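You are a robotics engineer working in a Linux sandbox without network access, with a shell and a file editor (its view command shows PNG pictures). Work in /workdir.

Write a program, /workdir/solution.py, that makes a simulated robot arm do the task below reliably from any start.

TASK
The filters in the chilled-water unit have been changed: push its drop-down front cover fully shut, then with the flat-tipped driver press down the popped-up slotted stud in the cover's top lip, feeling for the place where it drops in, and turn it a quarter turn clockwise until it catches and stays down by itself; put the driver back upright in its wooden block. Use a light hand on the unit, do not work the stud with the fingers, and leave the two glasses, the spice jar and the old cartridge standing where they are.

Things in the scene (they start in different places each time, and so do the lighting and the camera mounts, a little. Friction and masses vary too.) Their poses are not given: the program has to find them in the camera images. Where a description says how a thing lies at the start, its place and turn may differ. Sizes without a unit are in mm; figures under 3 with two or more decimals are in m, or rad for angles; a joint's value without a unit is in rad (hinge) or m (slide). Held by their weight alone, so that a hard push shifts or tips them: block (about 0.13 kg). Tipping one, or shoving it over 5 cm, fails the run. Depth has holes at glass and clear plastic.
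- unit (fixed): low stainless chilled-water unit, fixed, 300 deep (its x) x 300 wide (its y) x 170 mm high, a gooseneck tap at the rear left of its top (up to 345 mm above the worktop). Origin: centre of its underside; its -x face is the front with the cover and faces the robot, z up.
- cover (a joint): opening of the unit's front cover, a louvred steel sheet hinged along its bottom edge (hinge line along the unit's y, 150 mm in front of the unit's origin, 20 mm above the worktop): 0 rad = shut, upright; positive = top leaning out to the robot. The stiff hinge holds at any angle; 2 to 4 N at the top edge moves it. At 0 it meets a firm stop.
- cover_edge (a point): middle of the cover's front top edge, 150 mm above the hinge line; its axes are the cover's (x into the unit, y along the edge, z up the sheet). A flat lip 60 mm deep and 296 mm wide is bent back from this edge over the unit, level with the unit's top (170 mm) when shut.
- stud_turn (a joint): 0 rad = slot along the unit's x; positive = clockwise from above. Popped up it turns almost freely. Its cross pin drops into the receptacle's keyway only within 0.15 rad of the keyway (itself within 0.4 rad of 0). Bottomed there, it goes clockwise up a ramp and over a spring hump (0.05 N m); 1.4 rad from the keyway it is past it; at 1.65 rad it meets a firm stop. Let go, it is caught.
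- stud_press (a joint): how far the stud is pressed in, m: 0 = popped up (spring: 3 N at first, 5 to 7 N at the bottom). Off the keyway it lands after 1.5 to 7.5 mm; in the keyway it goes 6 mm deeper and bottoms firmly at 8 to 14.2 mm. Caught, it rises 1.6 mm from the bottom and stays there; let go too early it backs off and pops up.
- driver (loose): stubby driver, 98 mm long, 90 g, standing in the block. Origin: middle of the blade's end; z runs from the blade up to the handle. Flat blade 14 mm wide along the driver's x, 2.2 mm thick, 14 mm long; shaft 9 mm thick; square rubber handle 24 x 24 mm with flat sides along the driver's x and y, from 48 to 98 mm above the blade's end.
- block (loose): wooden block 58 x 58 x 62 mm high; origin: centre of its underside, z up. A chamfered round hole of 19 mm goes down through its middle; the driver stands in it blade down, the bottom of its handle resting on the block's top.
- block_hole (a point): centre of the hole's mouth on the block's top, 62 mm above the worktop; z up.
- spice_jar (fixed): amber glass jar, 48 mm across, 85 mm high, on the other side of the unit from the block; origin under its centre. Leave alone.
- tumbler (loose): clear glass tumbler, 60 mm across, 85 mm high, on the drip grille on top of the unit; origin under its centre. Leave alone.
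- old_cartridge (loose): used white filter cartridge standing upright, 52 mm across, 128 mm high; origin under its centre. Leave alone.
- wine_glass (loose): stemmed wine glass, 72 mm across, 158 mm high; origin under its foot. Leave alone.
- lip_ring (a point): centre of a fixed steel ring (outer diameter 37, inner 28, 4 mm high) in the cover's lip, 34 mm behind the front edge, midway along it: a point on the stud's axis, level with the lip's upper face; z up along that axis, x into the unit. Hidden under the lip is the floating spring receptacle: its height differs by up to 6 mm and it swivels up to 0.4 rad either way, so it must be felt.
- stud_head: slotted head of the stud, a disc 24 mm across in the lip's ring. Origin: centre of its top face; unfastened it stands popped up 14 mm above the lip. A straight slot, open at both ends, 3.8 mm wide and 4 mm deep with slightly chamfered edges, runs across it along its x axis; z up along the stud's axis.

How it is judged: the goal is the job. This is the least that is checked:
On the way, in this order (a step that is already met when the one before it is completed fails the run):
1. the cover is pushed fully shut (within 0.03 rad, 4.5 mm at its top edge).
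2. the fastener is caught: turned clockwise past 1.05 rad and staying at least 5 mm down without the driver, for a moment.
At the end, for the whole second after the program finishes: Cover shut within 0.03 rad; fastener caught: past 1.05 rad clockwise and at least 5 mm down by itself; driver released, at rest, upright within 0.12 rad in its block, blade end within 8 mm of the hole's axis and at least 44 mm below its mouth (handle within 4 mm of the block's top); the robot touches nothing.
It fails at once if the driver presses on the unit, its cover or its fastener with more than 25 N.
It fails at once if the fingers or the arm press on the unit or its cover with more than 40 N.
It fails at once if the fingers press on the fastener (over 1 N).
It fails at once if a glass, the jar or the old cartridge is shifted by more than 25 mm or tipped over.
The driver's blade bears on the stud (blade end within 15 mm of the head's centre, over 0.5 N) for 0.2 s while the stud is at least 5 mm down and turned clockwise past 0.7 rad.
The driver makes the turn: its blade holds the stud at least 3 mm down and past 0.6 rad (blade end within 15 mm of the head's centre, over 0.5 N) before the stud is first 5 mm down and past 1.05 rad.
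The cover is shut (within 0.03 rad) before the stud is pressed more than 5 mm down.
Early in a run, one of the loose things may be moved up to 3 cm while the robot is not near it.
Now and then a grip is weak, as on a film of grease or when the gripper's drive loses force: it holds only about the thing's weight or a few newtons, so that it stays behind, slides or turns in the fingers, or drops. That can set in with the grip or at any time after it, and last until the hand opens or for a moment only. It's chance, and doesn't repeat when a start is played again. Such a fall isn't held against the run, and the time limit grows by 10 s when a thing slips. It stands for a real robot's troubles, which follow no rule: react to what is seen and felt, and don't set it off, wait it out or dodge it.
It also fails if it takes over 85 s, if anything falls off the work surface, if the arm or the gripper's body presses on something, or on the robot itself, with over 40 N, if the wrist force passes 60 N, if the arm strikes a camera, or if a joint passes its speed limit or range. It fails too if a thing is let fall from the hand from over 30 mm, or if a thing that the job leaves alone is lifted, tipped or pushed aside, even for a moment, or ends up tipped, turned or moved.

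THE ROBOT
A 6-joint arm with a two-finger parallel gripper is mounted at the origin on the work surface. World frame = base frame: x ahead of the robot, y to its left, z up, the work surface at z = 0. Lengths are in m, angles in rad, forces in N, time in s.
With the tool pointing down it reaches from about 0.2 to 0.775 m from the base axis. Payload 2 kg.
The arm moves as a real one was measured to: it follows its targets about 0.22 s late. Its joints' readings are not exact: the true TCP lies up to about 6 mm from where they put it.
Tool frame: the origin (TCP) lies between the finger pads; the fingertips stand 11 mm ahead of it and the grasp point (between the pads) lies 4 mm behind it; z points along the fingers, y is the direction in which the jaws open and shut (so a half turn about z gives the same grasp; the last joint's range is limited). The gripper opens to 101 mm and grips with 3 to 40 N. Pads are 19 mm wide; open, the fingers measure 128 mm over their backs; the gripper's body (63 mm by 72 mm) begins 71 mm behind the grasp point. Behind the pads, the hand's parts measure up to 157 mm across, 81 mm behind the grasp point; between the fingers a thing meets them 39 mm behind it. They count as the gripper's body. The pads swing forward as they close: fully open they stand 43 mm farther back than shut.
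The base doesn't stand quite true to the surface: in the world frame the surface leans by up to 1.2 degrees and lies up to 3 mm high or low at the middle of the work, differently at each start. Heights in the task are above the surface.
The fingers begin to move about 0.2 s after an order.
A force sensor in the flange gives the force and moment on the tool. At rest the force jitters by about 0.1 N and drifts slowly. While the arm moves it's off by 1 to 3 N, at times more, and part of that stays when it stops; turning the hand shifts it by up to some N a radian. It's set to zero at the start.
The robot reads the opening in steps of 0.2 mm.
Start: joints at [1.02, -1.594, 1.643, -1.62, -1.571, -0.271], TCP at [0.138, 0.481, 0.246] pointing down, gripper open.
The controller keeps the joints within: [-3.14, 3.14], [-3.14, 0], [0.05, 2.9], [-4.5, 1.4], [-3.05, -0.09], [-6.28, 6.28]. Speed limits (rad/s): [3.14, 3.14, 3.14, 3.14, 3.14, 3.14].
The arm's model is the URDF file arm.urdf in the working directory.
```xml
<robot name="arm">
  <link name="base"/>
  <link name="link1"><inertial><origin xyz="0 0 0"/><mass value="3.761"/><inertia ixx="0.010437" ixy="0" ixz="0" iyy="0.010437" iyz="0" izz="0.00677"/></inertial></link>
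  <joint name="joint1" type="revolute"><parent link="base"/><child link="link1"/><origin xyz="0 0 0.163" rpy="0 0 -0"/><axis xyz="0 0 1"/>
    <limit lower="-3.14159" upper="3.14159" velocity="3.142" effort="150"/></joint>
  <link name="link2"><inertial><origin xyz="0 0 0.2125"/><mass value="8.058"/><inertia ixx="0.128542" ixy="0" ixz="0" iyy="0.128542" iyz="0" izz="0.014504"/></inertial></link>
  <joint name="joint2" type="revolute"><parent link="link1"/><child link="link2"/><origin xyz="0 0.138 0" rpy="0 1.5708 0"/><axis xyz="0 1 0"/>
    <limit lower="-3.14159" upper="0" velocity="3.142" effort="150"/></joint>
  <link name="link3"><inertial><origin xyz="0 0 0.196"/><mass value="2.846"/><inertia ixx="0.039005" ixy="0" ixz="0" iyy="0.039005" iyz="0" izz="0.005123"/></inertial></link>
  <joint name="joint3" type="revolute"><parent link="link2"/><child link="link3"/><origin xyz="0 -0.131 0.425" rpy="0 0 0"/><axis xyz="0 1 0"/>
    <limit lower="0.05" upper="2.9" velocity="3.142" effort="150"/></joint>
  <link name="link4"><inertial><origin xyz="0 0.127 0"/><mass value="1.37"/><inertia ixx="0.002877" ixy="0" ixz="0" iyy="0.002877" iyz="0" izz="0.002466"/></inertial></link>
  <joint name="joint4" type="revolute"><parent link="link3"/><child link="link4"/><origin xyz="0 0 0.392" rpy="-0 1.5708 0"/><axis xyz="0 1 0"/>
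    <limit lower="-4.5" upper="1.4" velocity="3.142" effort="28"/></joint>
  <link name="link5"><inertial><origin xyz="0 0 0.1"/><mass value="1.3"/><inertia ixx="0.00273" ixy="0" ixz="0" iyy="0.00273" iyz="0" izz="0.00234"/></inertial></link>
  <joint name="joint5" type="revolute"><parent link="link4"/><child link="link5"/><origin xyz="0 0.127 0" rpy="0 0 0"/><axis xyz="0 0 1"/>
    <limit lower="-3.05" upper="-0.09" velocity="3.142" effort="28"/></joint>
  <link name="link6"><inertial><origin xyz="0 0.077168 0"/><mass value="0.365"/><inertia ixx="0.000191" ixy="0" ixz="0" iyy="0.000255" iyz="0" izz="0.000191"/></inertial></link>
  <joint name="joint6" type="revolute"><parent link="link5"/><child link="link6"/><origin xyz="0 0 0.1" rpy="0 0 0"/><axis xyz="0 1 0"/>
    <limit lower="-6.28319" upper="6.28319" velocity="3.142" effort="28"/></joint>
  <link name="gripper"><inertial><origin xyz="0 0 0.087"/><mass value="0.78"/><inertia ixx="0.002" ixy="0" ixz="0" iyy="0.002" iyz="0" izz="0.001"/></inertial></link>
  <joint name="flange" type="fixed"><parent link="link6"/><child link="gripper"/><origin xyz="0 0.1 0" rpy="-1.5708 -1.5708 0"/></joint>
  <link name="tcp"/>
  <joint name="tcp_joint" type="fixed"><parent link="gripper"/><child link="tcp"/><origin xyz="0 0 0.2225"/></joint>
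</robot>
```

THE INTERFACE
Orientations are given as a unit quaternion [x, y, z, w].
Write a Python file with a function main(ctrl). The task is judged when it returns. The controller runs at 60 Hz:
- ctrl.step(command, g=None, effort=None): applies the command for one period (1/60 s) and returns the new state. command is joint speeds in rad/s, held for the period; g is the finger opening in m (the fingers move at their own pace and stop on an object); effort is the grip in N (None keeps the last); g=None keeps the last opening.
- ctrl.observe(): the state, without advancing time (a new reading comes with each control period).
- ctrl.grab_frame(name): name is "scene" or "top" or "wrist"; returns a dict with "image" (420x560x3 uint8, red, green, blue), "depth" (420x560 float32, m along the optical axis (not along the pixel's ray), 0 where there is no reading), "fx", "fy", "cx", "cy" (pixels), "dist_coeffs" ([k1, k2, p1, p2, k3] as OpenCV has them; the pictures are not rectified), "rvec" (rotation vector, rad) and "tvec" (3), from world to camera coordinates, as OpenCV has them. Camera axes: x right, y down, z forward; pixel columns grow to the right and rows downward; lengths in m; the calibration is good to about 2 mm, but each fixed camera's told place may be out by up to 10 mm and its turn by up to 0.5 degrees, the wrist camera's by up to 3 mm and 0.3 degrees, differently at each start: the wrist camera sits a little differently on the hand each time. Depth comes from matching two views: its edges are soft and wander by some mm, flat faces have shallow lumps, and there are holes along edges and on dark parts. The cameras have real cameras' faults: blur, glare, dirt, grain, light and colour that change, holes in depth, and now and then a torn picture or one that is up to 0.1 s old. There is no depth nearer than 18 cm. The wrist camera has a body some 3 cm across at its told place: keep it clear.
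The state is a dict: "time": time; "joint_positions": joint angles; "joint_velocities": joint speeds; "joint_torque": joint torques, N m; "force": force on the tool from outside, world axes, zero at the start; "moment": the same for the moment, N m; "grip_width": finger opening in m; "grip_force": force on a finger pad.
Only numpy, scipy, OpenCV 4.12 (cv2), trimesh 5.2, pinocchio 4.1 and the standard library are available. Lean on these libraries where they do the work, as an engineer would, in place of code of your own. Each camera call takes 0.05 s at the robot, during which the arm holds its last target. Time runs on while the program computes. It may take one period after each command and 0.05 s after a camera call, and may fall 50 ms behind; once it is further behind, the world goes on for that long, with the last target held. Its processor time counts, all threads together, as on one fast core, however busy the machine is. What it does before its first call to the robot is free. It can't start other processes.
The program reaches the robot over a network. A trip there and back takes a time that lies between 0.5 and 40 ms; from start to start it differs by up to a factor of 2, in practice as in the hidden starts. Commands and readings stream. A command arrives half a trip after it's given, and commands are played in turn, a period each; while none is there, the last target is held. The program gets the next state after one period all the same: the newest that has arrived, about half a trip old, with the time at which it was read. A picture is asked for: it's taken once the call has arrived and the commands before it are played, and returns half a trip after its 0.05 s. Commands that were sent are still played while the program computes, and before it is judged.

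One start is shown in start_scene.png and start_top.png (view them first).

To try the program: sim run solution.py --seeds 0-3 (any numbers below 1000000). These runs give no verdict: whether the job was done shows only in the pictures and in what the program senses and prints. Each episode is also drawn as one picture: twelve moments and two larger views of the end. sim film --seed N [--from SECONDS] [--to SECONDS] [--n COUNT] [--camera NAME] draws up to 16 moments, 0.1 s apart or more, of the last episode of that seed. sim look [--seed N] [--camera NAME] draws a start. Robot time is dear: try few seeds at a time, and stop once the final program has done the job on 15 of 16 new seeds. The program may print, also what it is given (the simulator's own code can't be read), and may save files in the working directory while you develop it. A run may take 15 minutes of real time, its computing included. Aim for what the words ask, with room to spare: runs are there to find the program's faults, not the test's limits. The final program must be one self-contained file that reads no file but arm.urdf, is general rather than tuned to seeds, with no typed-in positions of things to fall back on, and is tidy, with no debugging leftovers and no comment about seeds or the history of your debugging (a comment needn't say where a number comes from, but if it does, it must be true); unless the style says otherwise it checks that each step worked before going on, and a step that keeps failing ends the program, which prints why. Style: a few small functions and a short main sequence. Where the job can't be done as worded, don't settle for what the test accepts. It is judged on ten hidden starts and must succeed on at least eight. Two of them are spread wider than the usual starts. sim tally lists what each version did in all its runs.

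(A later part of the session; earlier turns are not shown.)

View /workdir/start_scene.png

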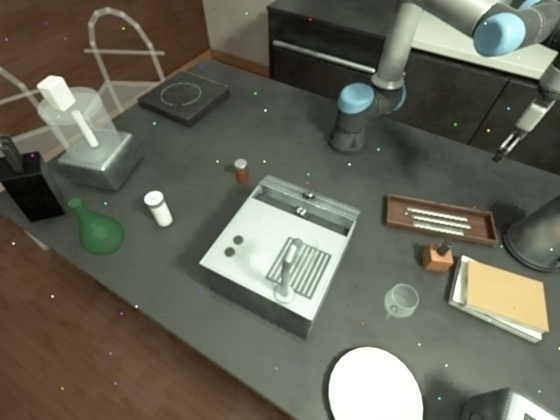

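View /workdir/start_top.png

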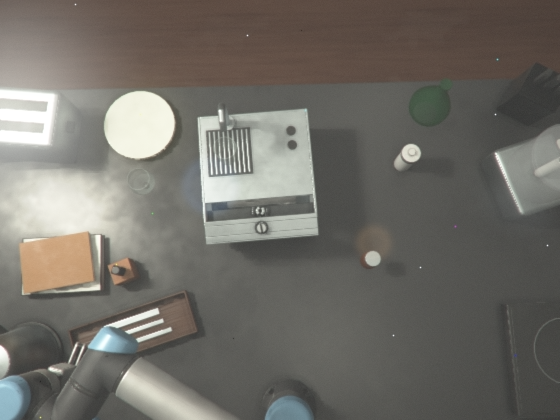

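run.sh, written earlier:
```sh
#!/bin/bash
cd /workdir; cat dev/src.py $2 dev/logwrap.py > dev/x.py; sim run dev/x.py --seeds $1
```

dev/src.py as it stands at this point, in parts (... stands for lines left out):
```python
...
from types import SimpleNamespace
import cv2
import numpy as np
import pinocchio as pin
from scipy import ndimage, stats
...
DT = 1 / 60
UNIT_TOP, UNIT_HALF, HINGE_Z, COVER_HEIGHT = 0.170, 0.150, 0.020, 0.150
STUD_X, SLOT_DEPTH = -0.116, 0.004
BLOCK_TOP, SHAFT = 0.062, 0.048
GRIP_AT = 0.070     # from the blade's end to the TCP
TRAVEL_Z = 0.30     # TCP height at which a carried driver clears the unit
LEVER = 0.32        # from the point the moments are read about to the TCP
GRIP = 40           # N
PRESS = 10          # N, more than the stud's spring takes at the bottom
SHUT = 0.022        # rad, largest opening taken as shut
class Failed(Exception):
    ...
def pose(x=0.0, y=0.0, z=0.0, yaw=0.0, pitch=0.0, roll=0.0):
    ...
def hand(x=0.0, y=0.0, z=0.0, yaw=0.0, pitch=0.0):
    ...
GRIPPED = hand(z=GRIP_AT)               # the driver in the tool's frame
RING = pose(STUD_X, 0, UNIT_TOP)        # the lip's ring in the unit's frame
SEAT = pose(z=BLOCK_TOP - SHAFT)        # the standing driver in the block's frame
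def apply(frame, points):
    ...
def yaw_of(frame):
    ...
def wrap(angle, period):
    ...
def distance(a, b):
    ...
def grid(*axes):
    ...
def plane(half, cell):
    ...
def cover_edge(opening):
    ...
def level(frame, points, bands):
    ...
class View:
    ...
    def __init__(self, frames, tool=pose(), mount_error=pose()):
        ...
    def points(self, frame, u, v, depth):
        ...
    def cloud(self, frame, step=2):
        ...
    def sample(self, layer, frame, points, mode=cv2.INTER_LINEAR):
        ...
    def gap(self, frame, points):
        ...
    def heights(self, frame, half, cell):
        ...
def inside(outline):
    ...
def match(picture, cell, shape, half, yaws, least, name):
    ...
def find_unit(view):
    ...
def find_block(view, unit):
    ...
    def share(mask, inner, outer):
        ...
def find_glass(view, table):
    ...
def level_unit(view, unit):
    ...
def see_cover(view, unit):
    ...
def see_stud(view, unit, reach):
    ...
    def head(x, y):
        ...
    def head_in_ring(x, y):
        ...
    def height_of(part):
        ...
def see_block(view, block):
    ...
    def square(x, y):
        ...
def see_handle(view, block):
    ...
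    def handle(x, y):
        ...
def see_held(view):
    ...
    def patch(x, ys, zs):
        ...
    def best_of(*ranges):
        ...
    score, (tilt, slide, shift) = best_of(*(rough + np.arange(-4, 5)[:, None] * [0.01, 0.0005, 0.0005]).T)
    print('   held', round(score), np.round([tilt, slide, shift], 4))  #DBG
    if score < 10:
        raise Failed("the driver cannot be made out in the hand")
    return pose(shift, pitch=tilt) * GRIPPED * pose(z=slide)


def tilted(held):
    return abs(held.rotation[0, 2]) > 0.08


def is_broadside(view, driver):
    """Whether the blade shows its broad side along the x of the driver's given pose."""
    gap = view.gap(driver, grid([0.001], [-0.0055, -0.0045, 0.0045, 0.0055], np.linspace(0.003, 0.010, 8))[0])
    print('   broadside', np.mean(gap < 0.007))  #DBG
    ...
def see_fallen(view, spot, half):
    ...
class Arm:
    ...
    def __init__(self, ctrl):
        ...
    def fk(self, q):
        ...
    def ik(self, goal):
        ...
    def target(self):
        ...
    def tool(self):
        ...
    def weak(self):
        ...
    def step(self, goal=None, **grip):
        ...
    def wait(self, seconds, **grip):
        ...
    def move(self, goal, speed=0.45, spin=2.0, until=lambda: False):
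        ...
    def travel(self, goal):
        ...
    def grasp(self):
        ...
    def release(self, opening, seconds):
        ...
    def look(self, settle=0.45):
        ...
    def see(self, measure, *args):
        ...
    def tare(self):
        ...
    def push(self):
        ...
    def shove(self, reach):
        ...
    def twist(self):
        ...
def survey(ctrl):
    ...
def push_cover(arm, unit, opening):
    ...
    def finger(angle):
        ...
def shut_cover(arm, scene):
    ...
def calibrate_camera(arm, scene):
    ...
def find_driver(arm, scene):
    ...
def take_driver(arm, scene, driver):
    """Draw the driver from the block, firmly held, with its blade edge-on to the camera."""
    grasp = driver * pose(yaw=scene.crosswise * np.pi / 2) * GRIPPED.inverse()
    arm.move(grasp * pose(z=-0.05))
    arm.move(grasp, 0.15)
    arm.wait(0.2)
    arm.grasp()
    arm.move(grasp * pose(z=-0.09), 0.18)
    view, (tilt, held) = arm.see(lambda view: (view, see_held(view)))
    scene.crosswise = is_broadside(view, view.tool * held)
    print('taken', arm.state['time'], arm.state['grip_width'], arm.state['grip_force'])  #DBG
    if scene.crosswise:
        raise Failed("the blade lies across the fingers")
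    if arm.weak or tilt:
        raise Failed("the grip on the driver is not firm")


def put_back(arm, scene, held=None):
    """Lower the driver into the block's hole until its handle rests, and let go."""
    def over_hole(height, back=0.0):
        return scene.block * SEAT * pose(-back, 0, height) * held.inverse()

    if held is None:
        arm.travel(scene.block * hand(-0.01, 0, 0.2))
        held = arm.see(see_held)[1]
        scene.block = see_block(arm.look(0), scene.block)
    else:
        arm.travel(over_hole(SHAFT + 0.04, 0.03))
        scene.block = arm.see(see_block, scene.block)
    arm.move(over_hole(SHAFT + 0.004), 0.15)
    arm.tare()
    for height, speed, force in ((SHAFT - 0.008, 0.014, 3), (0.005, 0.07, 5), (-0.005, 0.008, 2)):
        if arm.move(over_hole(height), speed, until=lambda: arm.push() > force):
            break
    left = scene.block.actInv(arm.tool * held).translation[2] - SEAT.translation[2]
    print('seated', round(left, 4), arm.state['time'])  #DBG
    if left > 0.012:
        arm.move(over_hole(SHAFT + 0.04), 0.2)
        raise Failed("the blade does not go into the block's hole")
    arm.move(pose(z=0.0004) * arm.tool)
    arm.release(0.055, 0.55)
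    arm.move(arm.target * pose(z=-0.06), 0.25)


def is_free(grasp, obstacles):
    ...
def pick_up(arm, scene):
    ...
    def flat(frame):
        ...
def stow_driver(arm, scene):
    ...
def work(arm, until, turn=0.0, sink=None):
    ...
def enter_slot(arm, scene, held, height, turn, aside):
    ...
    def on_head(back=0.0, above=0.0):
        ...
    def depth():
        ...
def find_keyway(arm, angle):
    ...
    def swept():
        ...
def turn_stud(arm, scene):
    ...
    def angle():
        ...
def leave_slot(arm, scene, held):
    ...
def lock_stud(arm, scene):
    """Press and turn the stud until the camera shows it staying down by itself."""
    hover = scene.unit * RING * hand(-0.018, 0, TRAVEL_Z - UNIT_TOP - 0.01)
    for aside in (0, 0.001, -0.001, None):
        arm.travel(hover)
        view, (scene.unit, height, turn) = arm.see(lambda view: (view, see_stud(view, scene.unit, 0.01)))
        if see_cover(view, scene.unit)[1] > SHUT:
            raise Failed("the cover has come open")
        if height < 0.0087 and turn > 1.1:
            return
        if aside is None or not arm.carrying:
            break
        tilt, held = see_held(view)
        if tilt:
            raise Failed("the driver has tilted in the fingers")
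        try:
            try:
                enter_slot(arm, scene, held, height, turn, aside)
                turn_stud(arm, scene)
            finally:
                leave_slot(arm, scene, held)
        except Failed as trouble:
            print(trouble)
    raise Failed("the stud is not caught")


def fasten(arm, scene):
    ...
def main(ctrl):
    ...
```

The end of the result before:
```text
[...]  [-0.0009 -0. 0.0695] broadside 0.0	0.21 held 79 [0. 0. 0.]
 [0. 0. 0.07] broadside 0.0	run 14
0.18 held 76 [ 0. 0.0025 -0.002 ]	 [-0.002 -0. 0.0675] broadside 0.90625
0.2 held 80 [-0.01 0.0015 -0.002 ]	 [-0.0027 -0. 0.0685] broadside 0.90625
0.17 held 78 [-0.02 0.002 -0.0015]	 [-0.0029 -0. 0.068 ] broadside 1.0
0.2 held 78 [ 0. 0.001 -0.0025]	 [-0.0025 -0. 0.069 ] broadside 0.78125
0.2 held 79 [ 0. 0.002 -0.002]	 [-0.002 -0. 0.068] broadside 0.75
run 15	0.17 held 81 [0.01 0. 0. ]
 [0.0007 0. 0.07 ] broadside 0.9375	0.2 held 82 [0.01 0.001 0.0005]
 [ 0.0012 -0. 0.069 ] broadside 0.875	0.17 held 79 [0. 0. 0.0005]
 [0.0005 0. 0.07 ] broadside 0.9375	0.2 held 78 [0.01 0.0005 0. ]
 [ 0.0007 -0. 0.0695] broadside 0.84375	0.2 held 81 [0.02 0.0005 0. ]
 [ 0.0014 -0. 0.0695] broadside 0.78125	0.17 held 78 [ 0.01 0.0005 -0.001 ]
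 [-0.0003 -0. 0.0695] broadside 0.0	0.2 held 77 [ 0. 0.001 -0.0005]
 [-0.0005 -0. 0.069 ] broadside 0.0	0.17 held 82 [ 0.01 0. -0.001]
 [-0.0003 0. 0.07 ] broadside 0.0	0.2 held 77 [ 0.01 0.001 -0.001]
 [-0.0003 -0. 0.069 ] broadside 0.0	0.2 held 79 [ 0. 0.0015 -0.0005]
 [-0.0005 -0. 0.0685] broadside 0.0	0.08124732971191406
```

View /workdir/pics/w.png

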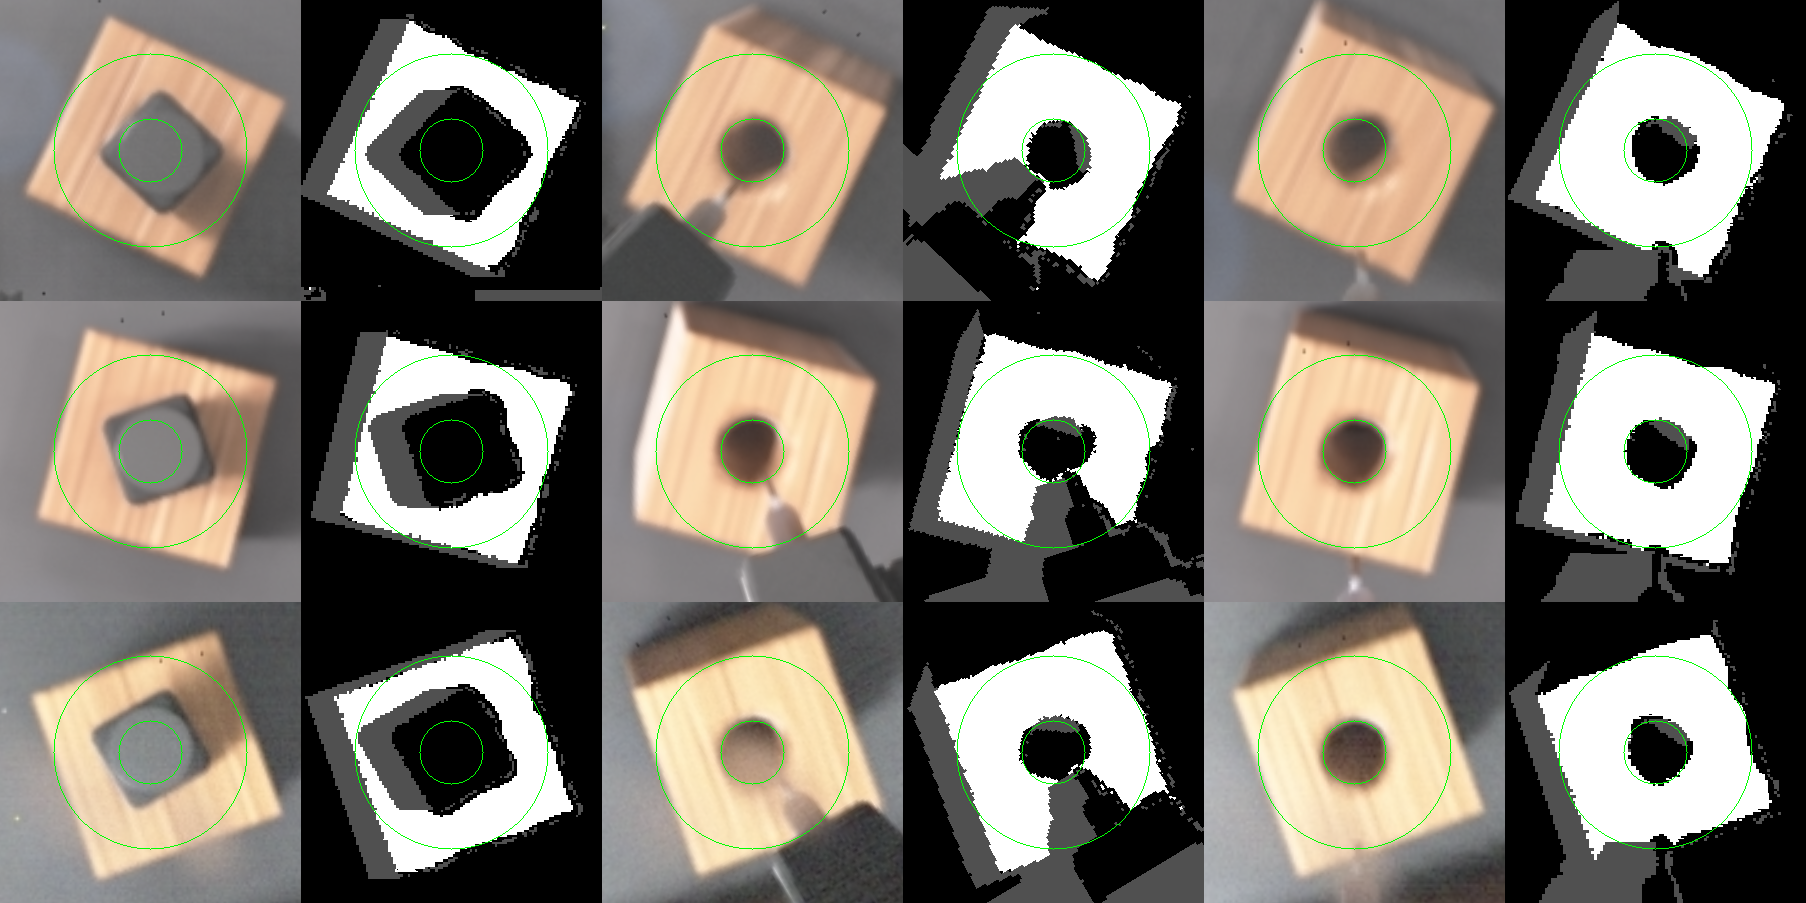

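```bash
cd /workdir; python - <<'E'
s=open('dev/src.py').read()
def R(a,b):
    global s
    assert a in s,a
    s=s.replace(a,b)
R('''def tilted(held):
    return abs(held.rotation[0, 2]) > 0.08
''','''def straight(held):
    """A grip good enough to work with: the measured one, less what is only noise."""
    if abs(held.rotation[0, 2]) > 0.08:
        raise Failed("the driver has tilted in the fingers")
    return GRIPPED if abs(held.translation[2] - GRIP_AT) < 0.0035 else hand(z=held.translation[2])
''')
R("view, (tilt, held) = arm.see","view, held = arm.see")
R('''    if arm.weak or tilt:
        raise Failed("the grip on the driver is not firm")
''','''    if arm.weak:
        raise Failed("the grip on the driver is slack")
    straight(held)
''')
R('''        tilt, held = see_held(view)
        if tilt:
            raise Failed("the driver has tilted in the fingers")
''','''        held = straight(see_held(view))
''')
R('''    def over_hole(height, back=0.0):
        return scene.block * SEAT * pose(-back, 0, height) * held.inverse()

    if held is None:
        arm.travel(scene.block * hand(-0.01, 0, 0.2))
        held = arm.see(see_held)[1]
        scene.block = see_block(arm.look(0), scene.block)
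    else:
        arm.travel(over_hole(SHAFT + 0.04, 0.03))
        scene.block = arm.see(see_block, scene.block)
''','''    def over_hole(height):
        return scene.block * SEAT * pose(z=height) * held.inverse()

    arm.travel(scene.block * hand(-0.02, 0, 0.2))
    scene.block, held = arm.see(lambda view: (see_block(view, scene.block), held or see_held(view)))
''')
R("(-0.005, 0.008, 2)","(-0.004, 0.006, 2)")
R("(0.005, 0.07, 5)","(0.004, 0.07, 5)")
open('dev/src.py','w').write(s)
E
python -c "
import pinocchio as pin; print(bool(pin.SE3.Identity()))"
(dev/run.sh 7 dev/inj_cross.py; dev/run.sh 9 dev/inj_a.py;  dev/run.sh 6 dev/inj_b.py) | grep -v match
```

```text
True
seed 7: ran (72.11 s, 0.94 s of it while the program computed)
  peaks (forces smoothed over 0.04 s; joint_speed as a share of its limit): {'wrist_N': 11.22, 'joint_speed': 0.76}
  printed:
       unit [0.297 0.233]
       block 0.77683926 0.10973308
       opening 0.549
    cover stop 0.001 8.0083
       opening -0.006
       stud 0.0138 -0.05 [-0.0018  0.0002]
       stud 0.0136 -0.025 [-0.0002 -0.0014]
    mount [-0.0006 -0.0008] 11.6
       handle gap -0.004071109520918853 0.0
       held 83 [ 0.02   -0.0005  0.001 ]
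       broadside 0.75
    taken 18.6917 0.023023000000000002 35.22414743900299
    the blade lies across the fingers
       held 77 [0.02  0.    0.001]
    seated -0.0002 25.0
       handle gap -0.004103946386343427 0.0
       held 81 [0.     0.0005 0.001 ]
       broadside 0.0
    taken 31.725 0.023184000000000003 32.84041464328766
       stud 0.0136 -0.05 [-0.0002 -0.0002]
       opening -0.005
       held 82 [0.02   0.0005 0.0005]
       stud 0.0136 -0.05 [0. 0.]
    touch 0.0038 1.94 [0.29 0.06] 38.25
    landed 45.35
    swept 53.0 0.501 0.0077 -0.26
    fast 1.555 54.4167
    stop 1.916 0.044 55.8167
    renewing the grip on the driver
       stud 0.0016 1.392 [-0.0002 -0.0003]
       opening 0.0
       held 68 [0.01   0.011  0.0005]
    seated -0.0005 68.3333
       handle gap -0.004040520284730564 0.0
    Done: cover shut, stud caught, driver in its block.
    log 16 t 70.6833
seed 7 drawn, picture: /workdir/pics/film_24_7.png
1 run
seed 9: ran (59.81 s, 1.11 s of it while the program computed)
  peaks (forces smoothed over 0.04 s; joint_speed as a share of its limit): {'wrist_N': 9.8, 'joint_speed': 0.72}
  printed:
       unit [0.235 0.293]
       block 0.6868002 0.094051115
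       opening 0.492
    cover stop 0.02 7.3833
       opening 0.006
       stud 0.0143 0.142 [-0.0029 -0.0125]
       stud 0.0141 0.167 [0.0018 0.0015]
    mount [-0.0002  0.0017] 10.9917
       handle gap -0.0043832246177474 0.0
       held 85 [0.01  0.001 0.   ]
       broadside 0.0
    taken 18.1 0.023667 9.557422399520874
    the grip on the driver is slack
       held 79 [-0.01    0.001   0.0005]
    seated -0.0036 25.0917
       handle gap -0.004464256143012879 0.0
       held 88 [0.01   0.     0.0005]
       broadside 0.0
    taken 30.875 0.023345 21.787387132644653
    the grip on the driver is slack
       held 80 [0.01   0.0005 0.0005]
    seated 0.001 36.4333
       handle gap -0.004459787354275324 0.0
       held 77 [0.     0.     0.0005]
       broadside 0.0
    taken 42.2333 0.023023000000000002 35.154855251312256
    INJECT drop 43.4833 [0.45261385 0.3585391  0.29819179]
    the driver slipped out of the fingers
       ridge 0.0276 0.0516 [-0.085 -0.168  0.   ] 0.023394508
       ridge 0.0237 0.0522 [0.02  0.006 0.   ] 0.02434093
    slant 0.8 False [-0.08815126 -0.88591156  1.26799904 -1.18656362 -1.87760706 -0.273992  ]   R =
      0.65715  0.314246  -0.68513
     0.200871  -0.94909 -0.242649
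    -0.726502 0.0218339 -0.686818
      p =   0.458477 -0.0189399  0.0208073
    
    slant 0.6 False [-0.12093744 -1.06838128  1.48046693 -1.42237528 -1.83559378 -0.3571293 ]   R =
     0.780165  0.314246 -0.540917
     0.245074  -0.94909 -0.197905
     -0.57557 0.0218339 -0.817461
      p =   0.458477 -0.0189399  0.0208073
    
    slant 0.42 False [-0.1615122  -1.226621    1.66710275 -1.63056606 -1.78440182 -0.43512936]   R =
     0.864401  0.314246 -0.392505
     0.276545  -0.94909 -0.150832
    -0.419921 0.0218339 -0.907298
      p =   0.458477 -0.0189399  0.0208073
    
    the fallen driver lies where the hand cannot get at it
       ridge 0.0273 0.0518 [-0.086 -0.168  0.   ] 0.024480358
       ridge 0.0241 0.053 [0.021 0.006 0.   ] 0.024412148
    slant 0.8 False [-0.08128271 -0.887967    1.27265242 -1.19059716 -1.88681948 -0.25508013]   R =
     0.661157  0.314326 -0.681228
     0.186766 -0.948375 -0.256328
    -0.726629 0.0422425  -0.68573
      p =   0.458468 -0.0190573  0.0209236
    
    slant 0.6 False [-0.11217258 -1.07089476  1.48588969 -1.42834676 -1.84709465 -0.33926992]   R =
     0.783316  0.314326 -0.536297
     0.233968 -0.948375 -0.214114
    -0.575912 0.0422425  -0.81642
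      p =   0.458468 -0.0190573  0.0209236
    
    slant 0.42 False [-0.15102914 -1.22952107  1.67314636 -1.63862882 -1.79787126 -0.41838599]   R =
     0.866674  0.314326 -0.387395
      0.26852 -0.948375 -0.168767
    -0.420444 0.0422425 -0.906335
      p =   0.458468 -0.0190573  0.0209236
    
    the fallen driver lies where the hand cannot get at it
       ridge 0.0275 0.0504 [-0.085 -0.168  0.   ] 0.024385922
       ridge 0.0236 0.0508 [0.02  0.005 0.   ] 0.024651485
    slant 0.8 False [-0.08948541 -0.88802683  1.2703444  -1.18879724 -1.87659388 -0.25257443]   R =
      0.66559  0.298082 -0.684205
     0.179545 -0.953804 -0.240876
    -0.724399 0.0374793 -0.688362
      p =   0.458327 -0.0191791   0.020861
    
    slant 0.6 False [-0.12008367 -1.07124143  1.48435663 -1.42632671 -1.8373912  -0.33442845]   R =
     0.788253  0.298082 -0.538335
     0.223821 -0.953804 -0.200405
    -0.573203 0.0374793 -0.818556
      p =   0.458327 -0.0191791   0.020861
    
    slant 0.42 False [-0.15844989 -1.23014648  1.67234132 -1.63659801 -1.78895095 -0.41143477]   R =
     0.871896  0.298082 -0.388516
     0.256083 -0.953804 -0.157096
    -0.417396 0.0374793 -0.907951
      p =   0.458327 -0.0191791   0.020861
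    
    the fallen driver lies where the hand cannot get at it
       ridge 0.0268 0.0527 [-0.085 -0.168  0.   ] 0.02394374
       ridge 0.0237 0.0533 [0.02  0.006 0.   ] 0.024475675
    slant 0.8 False [-0.08923878 -0.87895801  1.25922431 -1.17701895 -1.87660041 -0.24947765]   R =
     0.659418  0.296626 -0.690783
     0.177385 -0.954314 -0.240457
     -0.73055 0.0360275 -0.681908
      p =  0.458451 -0.019079 0.0208669
    
    slant 0.6 False [-0.11937103 -1.06251709  1.47364692 -1.41467684 -1.8379804  -0.33087772]   R =
     0.783511  0.296626 -0.546007
      0.22162 -0.954314 -0.200423
    -0.580513 0.0360275 -0.813453
      p =  0.458451 -0.019079 0.0208669
    
    slant 0.42 False [-0.15716129 -1.22174277  1.66192564 -1.62508101 -1.7902406  -0.4074188 ]   R =
     0.868603  0.296626 -0.396914
     0.253921 -0.954314 -0.157509
    -0.425502 0.0360275  -0.90424
      p =  0.458451 -0.019079 0.0208669
    
    the fallen driver lies where the hand cannot get at it
    Stopped: the driver cannot be got into its block
    log 17 t 58.3917
seed 9 drawn, picture: /workdir/pics/film_25_9.png
1 run
seed 6: ran (59.3 s, 0.7 s of it while the program computed)
  peaks (forces smoothed over 0.04 s; joint_speed as a share of its limit): {'wrist_N': 10.1, 'joint_speed': 0.76}
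  printed:
       unit [0.295 0.233]
       block 0.7395183 0.14233398
       opening 0.565
    cover stop 0.023 7.2333
       opening 0.006
       stud 0.014 -0.35 [-0.0041 -0.0081]
       stud 0.0142 -0.35 [0.0011 0.0001]
    mount [-0.0005  0.0006] 10.8333
       handle gap -0.004372701921976946 0.0
       held 80 [-0.01    0.0015  0.001 ]
       broadside 0.0
    taken 17.65 0.023023000000000002 35.1119202375412
       stud 0.0139 -0.35 [-0.0001 -0.0006]
       opening 0.005
       held 72 [-0.02    0.0015  0.001 ]
       stud 0.0138 -0.35 [0.0001 0.0003]
    touch 0.0032 2.14 [0.18 0.11] 24.1917
    landed 25.9083
    swept 33.7583 0.505 0.0076 0.034
    fast 1.556 35.675
    stop 2.001 0.025 37.475
    INJECT drop 39.0917 [0.54534646 0.04629142 0.27050965]
    the driver slipped out of the fingers
       ridge 0.0164 0.0377 [-0.169  0.078  0.   ] 0.032875758
       ridge 0.0176 0.0325 [0.203 0.342 0.   ] 0.025725422
       ridge 0.0325 0.0846 [-0.188 -0.006  0.   ] 0.019068385
    the fallen driver is not in sight
       ridge 0.0239 0.0496 [-0.167  0.017  0.   ] 0.024887227
       ridge 0.0245 0.0497 [ 0.019 -0.014  0.   ] 0.02462926
    slant 0.8 False [-0.3873607  -1.15072828  1.67498632 -1.29608224 -1.3912827   0.21636695]   R =
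     0.525483 -0.617355 -0.585441
    -0.442515 -0.786024  0.431679
     -0.72667 0.0322262 -0.686231
      p =  0.371811 0.0648649 0.0275399
    
    slant 0.6 False [-0.35543316 -1.31897827  1.81463999 -1.46831511 -1.41934387  0.27379756]   R =
     0.631317 -0.617355 -0.469373
    -0.519455 -0.786024   0.33516
    -0.575851 0.0322262 -0.816919
      p =  0.371811 0.0648649 0.0275399
    
    slant 0.42 False [-0.3165138  -1.46635923  1.94218407 -1.62647231 -1.45409644  0.33147133]   R =
     0.705149 -0.617355 -0.348766
    -0.571066 -0.786024  0.236747
    -0.420295 0.0322262 -0.906815
      p =  0.371811 0.0648649 0.0275399
    
    the fallen driver lies where the hand cannot get at it
       ridge 0.0195 0.0634 [-0.177  0.007  0.   ] 0.018099926
    no flat face where one is expected
       ridge 0.0236 0.0483 [-0.167  0.017  0.   ] 0.025089648
       ridge 0.0239 0.0497 [ 0.019 -0.013  0.   ] 0.02463849
    slant 0.8 False [-0.37507659 -1.14425561  1.66547931 -1.29019093 -1.40100923  0.20243224]   R =
     0.538523 -0.594469  -0.59716
    -0.424988 -0.803581  0.416704
    -0.727584 0.0293809 -0.685389
      p =  0.371275  0.065479 0.0275551
    
    slant 0.6 False [-0.34524375 -1.31367463  1.80765187 -1.46374652 -1.42730987  0.25648651]   R =
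     0.646425 -0.594469 -0.478268
    -0.499303 -0.803581  0.323966
    -0.576915 0.0293809 -0.816275
      p =  0.371275  0.065479 0.0275551
    
    slant 0.42 False [-0.30880686 -1.46256855  1.93765894 -1.62316714 -1.45990778  0.31080428]   R =
     0.721606 -0.594469 -0.354812
    -0.549235 -0.803581  0.229342
    -0.421457 0.0293809 -0.906372
      p =  0.371275  0.065479 0.0275551
    
    the fallen driver lies where the hand cannot get at it
       ridge 0.0277 0.0612 [-0.181  0.01   0.   ] 0.01993862
    no flat face where one is expected
       ridge 0.0236 0.0497 [-0.167  0.017  0.   ] 0.024931932
       ridge 0.0243 0.0483 [ 0.018 -0.013  0.   ] 0.024310157
    slant 0.8 False [-0.39887802 -1.15489987  1.68447892 -1.30027398 -1.38047704  0.17922066]   R =
       0.541383   -0.612755   -0.575705
       -0.41813   -0.790271    0.447927
      -0.729433 -0.00178094    -0.68405
      p =   0.37176 0.0651983 0.0271902
    
    slant 0.6 False [-0.37165617 -1.32646059  1.82729125 -1.47418296 -1.4042399   0.23592632]   R =
       0.644966   -0.612755   -0.456673
      -0.498784   -0.790271    0.355929
      -0.578993 -0.00178094   -0.815331
      p =   0.37176 0.0651983 0.0271902
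    
    slant 0.42 False [-0.33729061 -1.47744421  1.95748628 -1.63375988 -1.43466457  0.29300997]   R =
       0.716304   -0.612755   -0.333827
      -0.554448   -0.790271    0.260881
       -0.42367 -0.00178094   -0.905815
      p =   0.37176 0.0651983 0.0271902
    
    the fallen driver lies where the hand cannot get at it
       ridge 0.0264 0.0859 [-0.183 -0.006  0.   ] 0.019063238
       ridge 0.016 0.0273 [0.202 0.343 0.   ] 0.029209765
       ridge 0.0171 0.019 [-0.023  0.191  0.   ] 0.03611996
       ridge 0.0136 0.0156 [ 0.127 -0.204  0.   ] 0.015422527
       ridge 0.012 0.016 [-0.177  0.075  0.   ] 0.0169376
       ridge 0.012 0.012 [ 0.179 -0.199  0.   ] 0.017522857
    the fallen driver is not in sight
       ridge 0.023 0.0494 [-0.167  0.017  0.   ] 0.024638318
       ridge 0.0245 0.0482 [ 0.018 -0.013  0.   ] 0.024505053
    slant 0.8 False [-0.3911774  -1.1526816   1.67895806 -1.29689275 -1.38757129  0.20219441]   R =
     0.531282 -0.614962 -0.582719
    -0.432706 -0.788309  0.437417
    -0.728358 0.0197541 -0.684912
      p =  0.371307 0.0652253 0.0276001
    
    slant 0.6 False [-0.36102942 -1.32223342  1.81963019 -1.46955722 -1.41396362  0.25926466]   R =
      0.63646 -0.614962 -0.465554
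    -0.510983 -0.788309  0.342733
    -0.577768 0.0197541 -0.815962
      p =  0.371307 0.0652253 0.0276001
    
    slant 0.42 False [-0.32383473 -1.4710532   1.94804274 -1.62807239 -1.44702422  0.31664267]   R =
     0.709525 -0.614962 -0.344087
    -0.564086 -0.788309  0.245714
    -0.422352 0.0197541 -0.906217
      p =  0.371307 0.0652253 0.0276001
    
    the fallen driver lies where the hand cannot get at it
    Stopped: the driver cannot be got into its block
    log 18 t 57.8417
seed 6 drawn, picture: /workdir/pics/film_26_6.png
1 run
```

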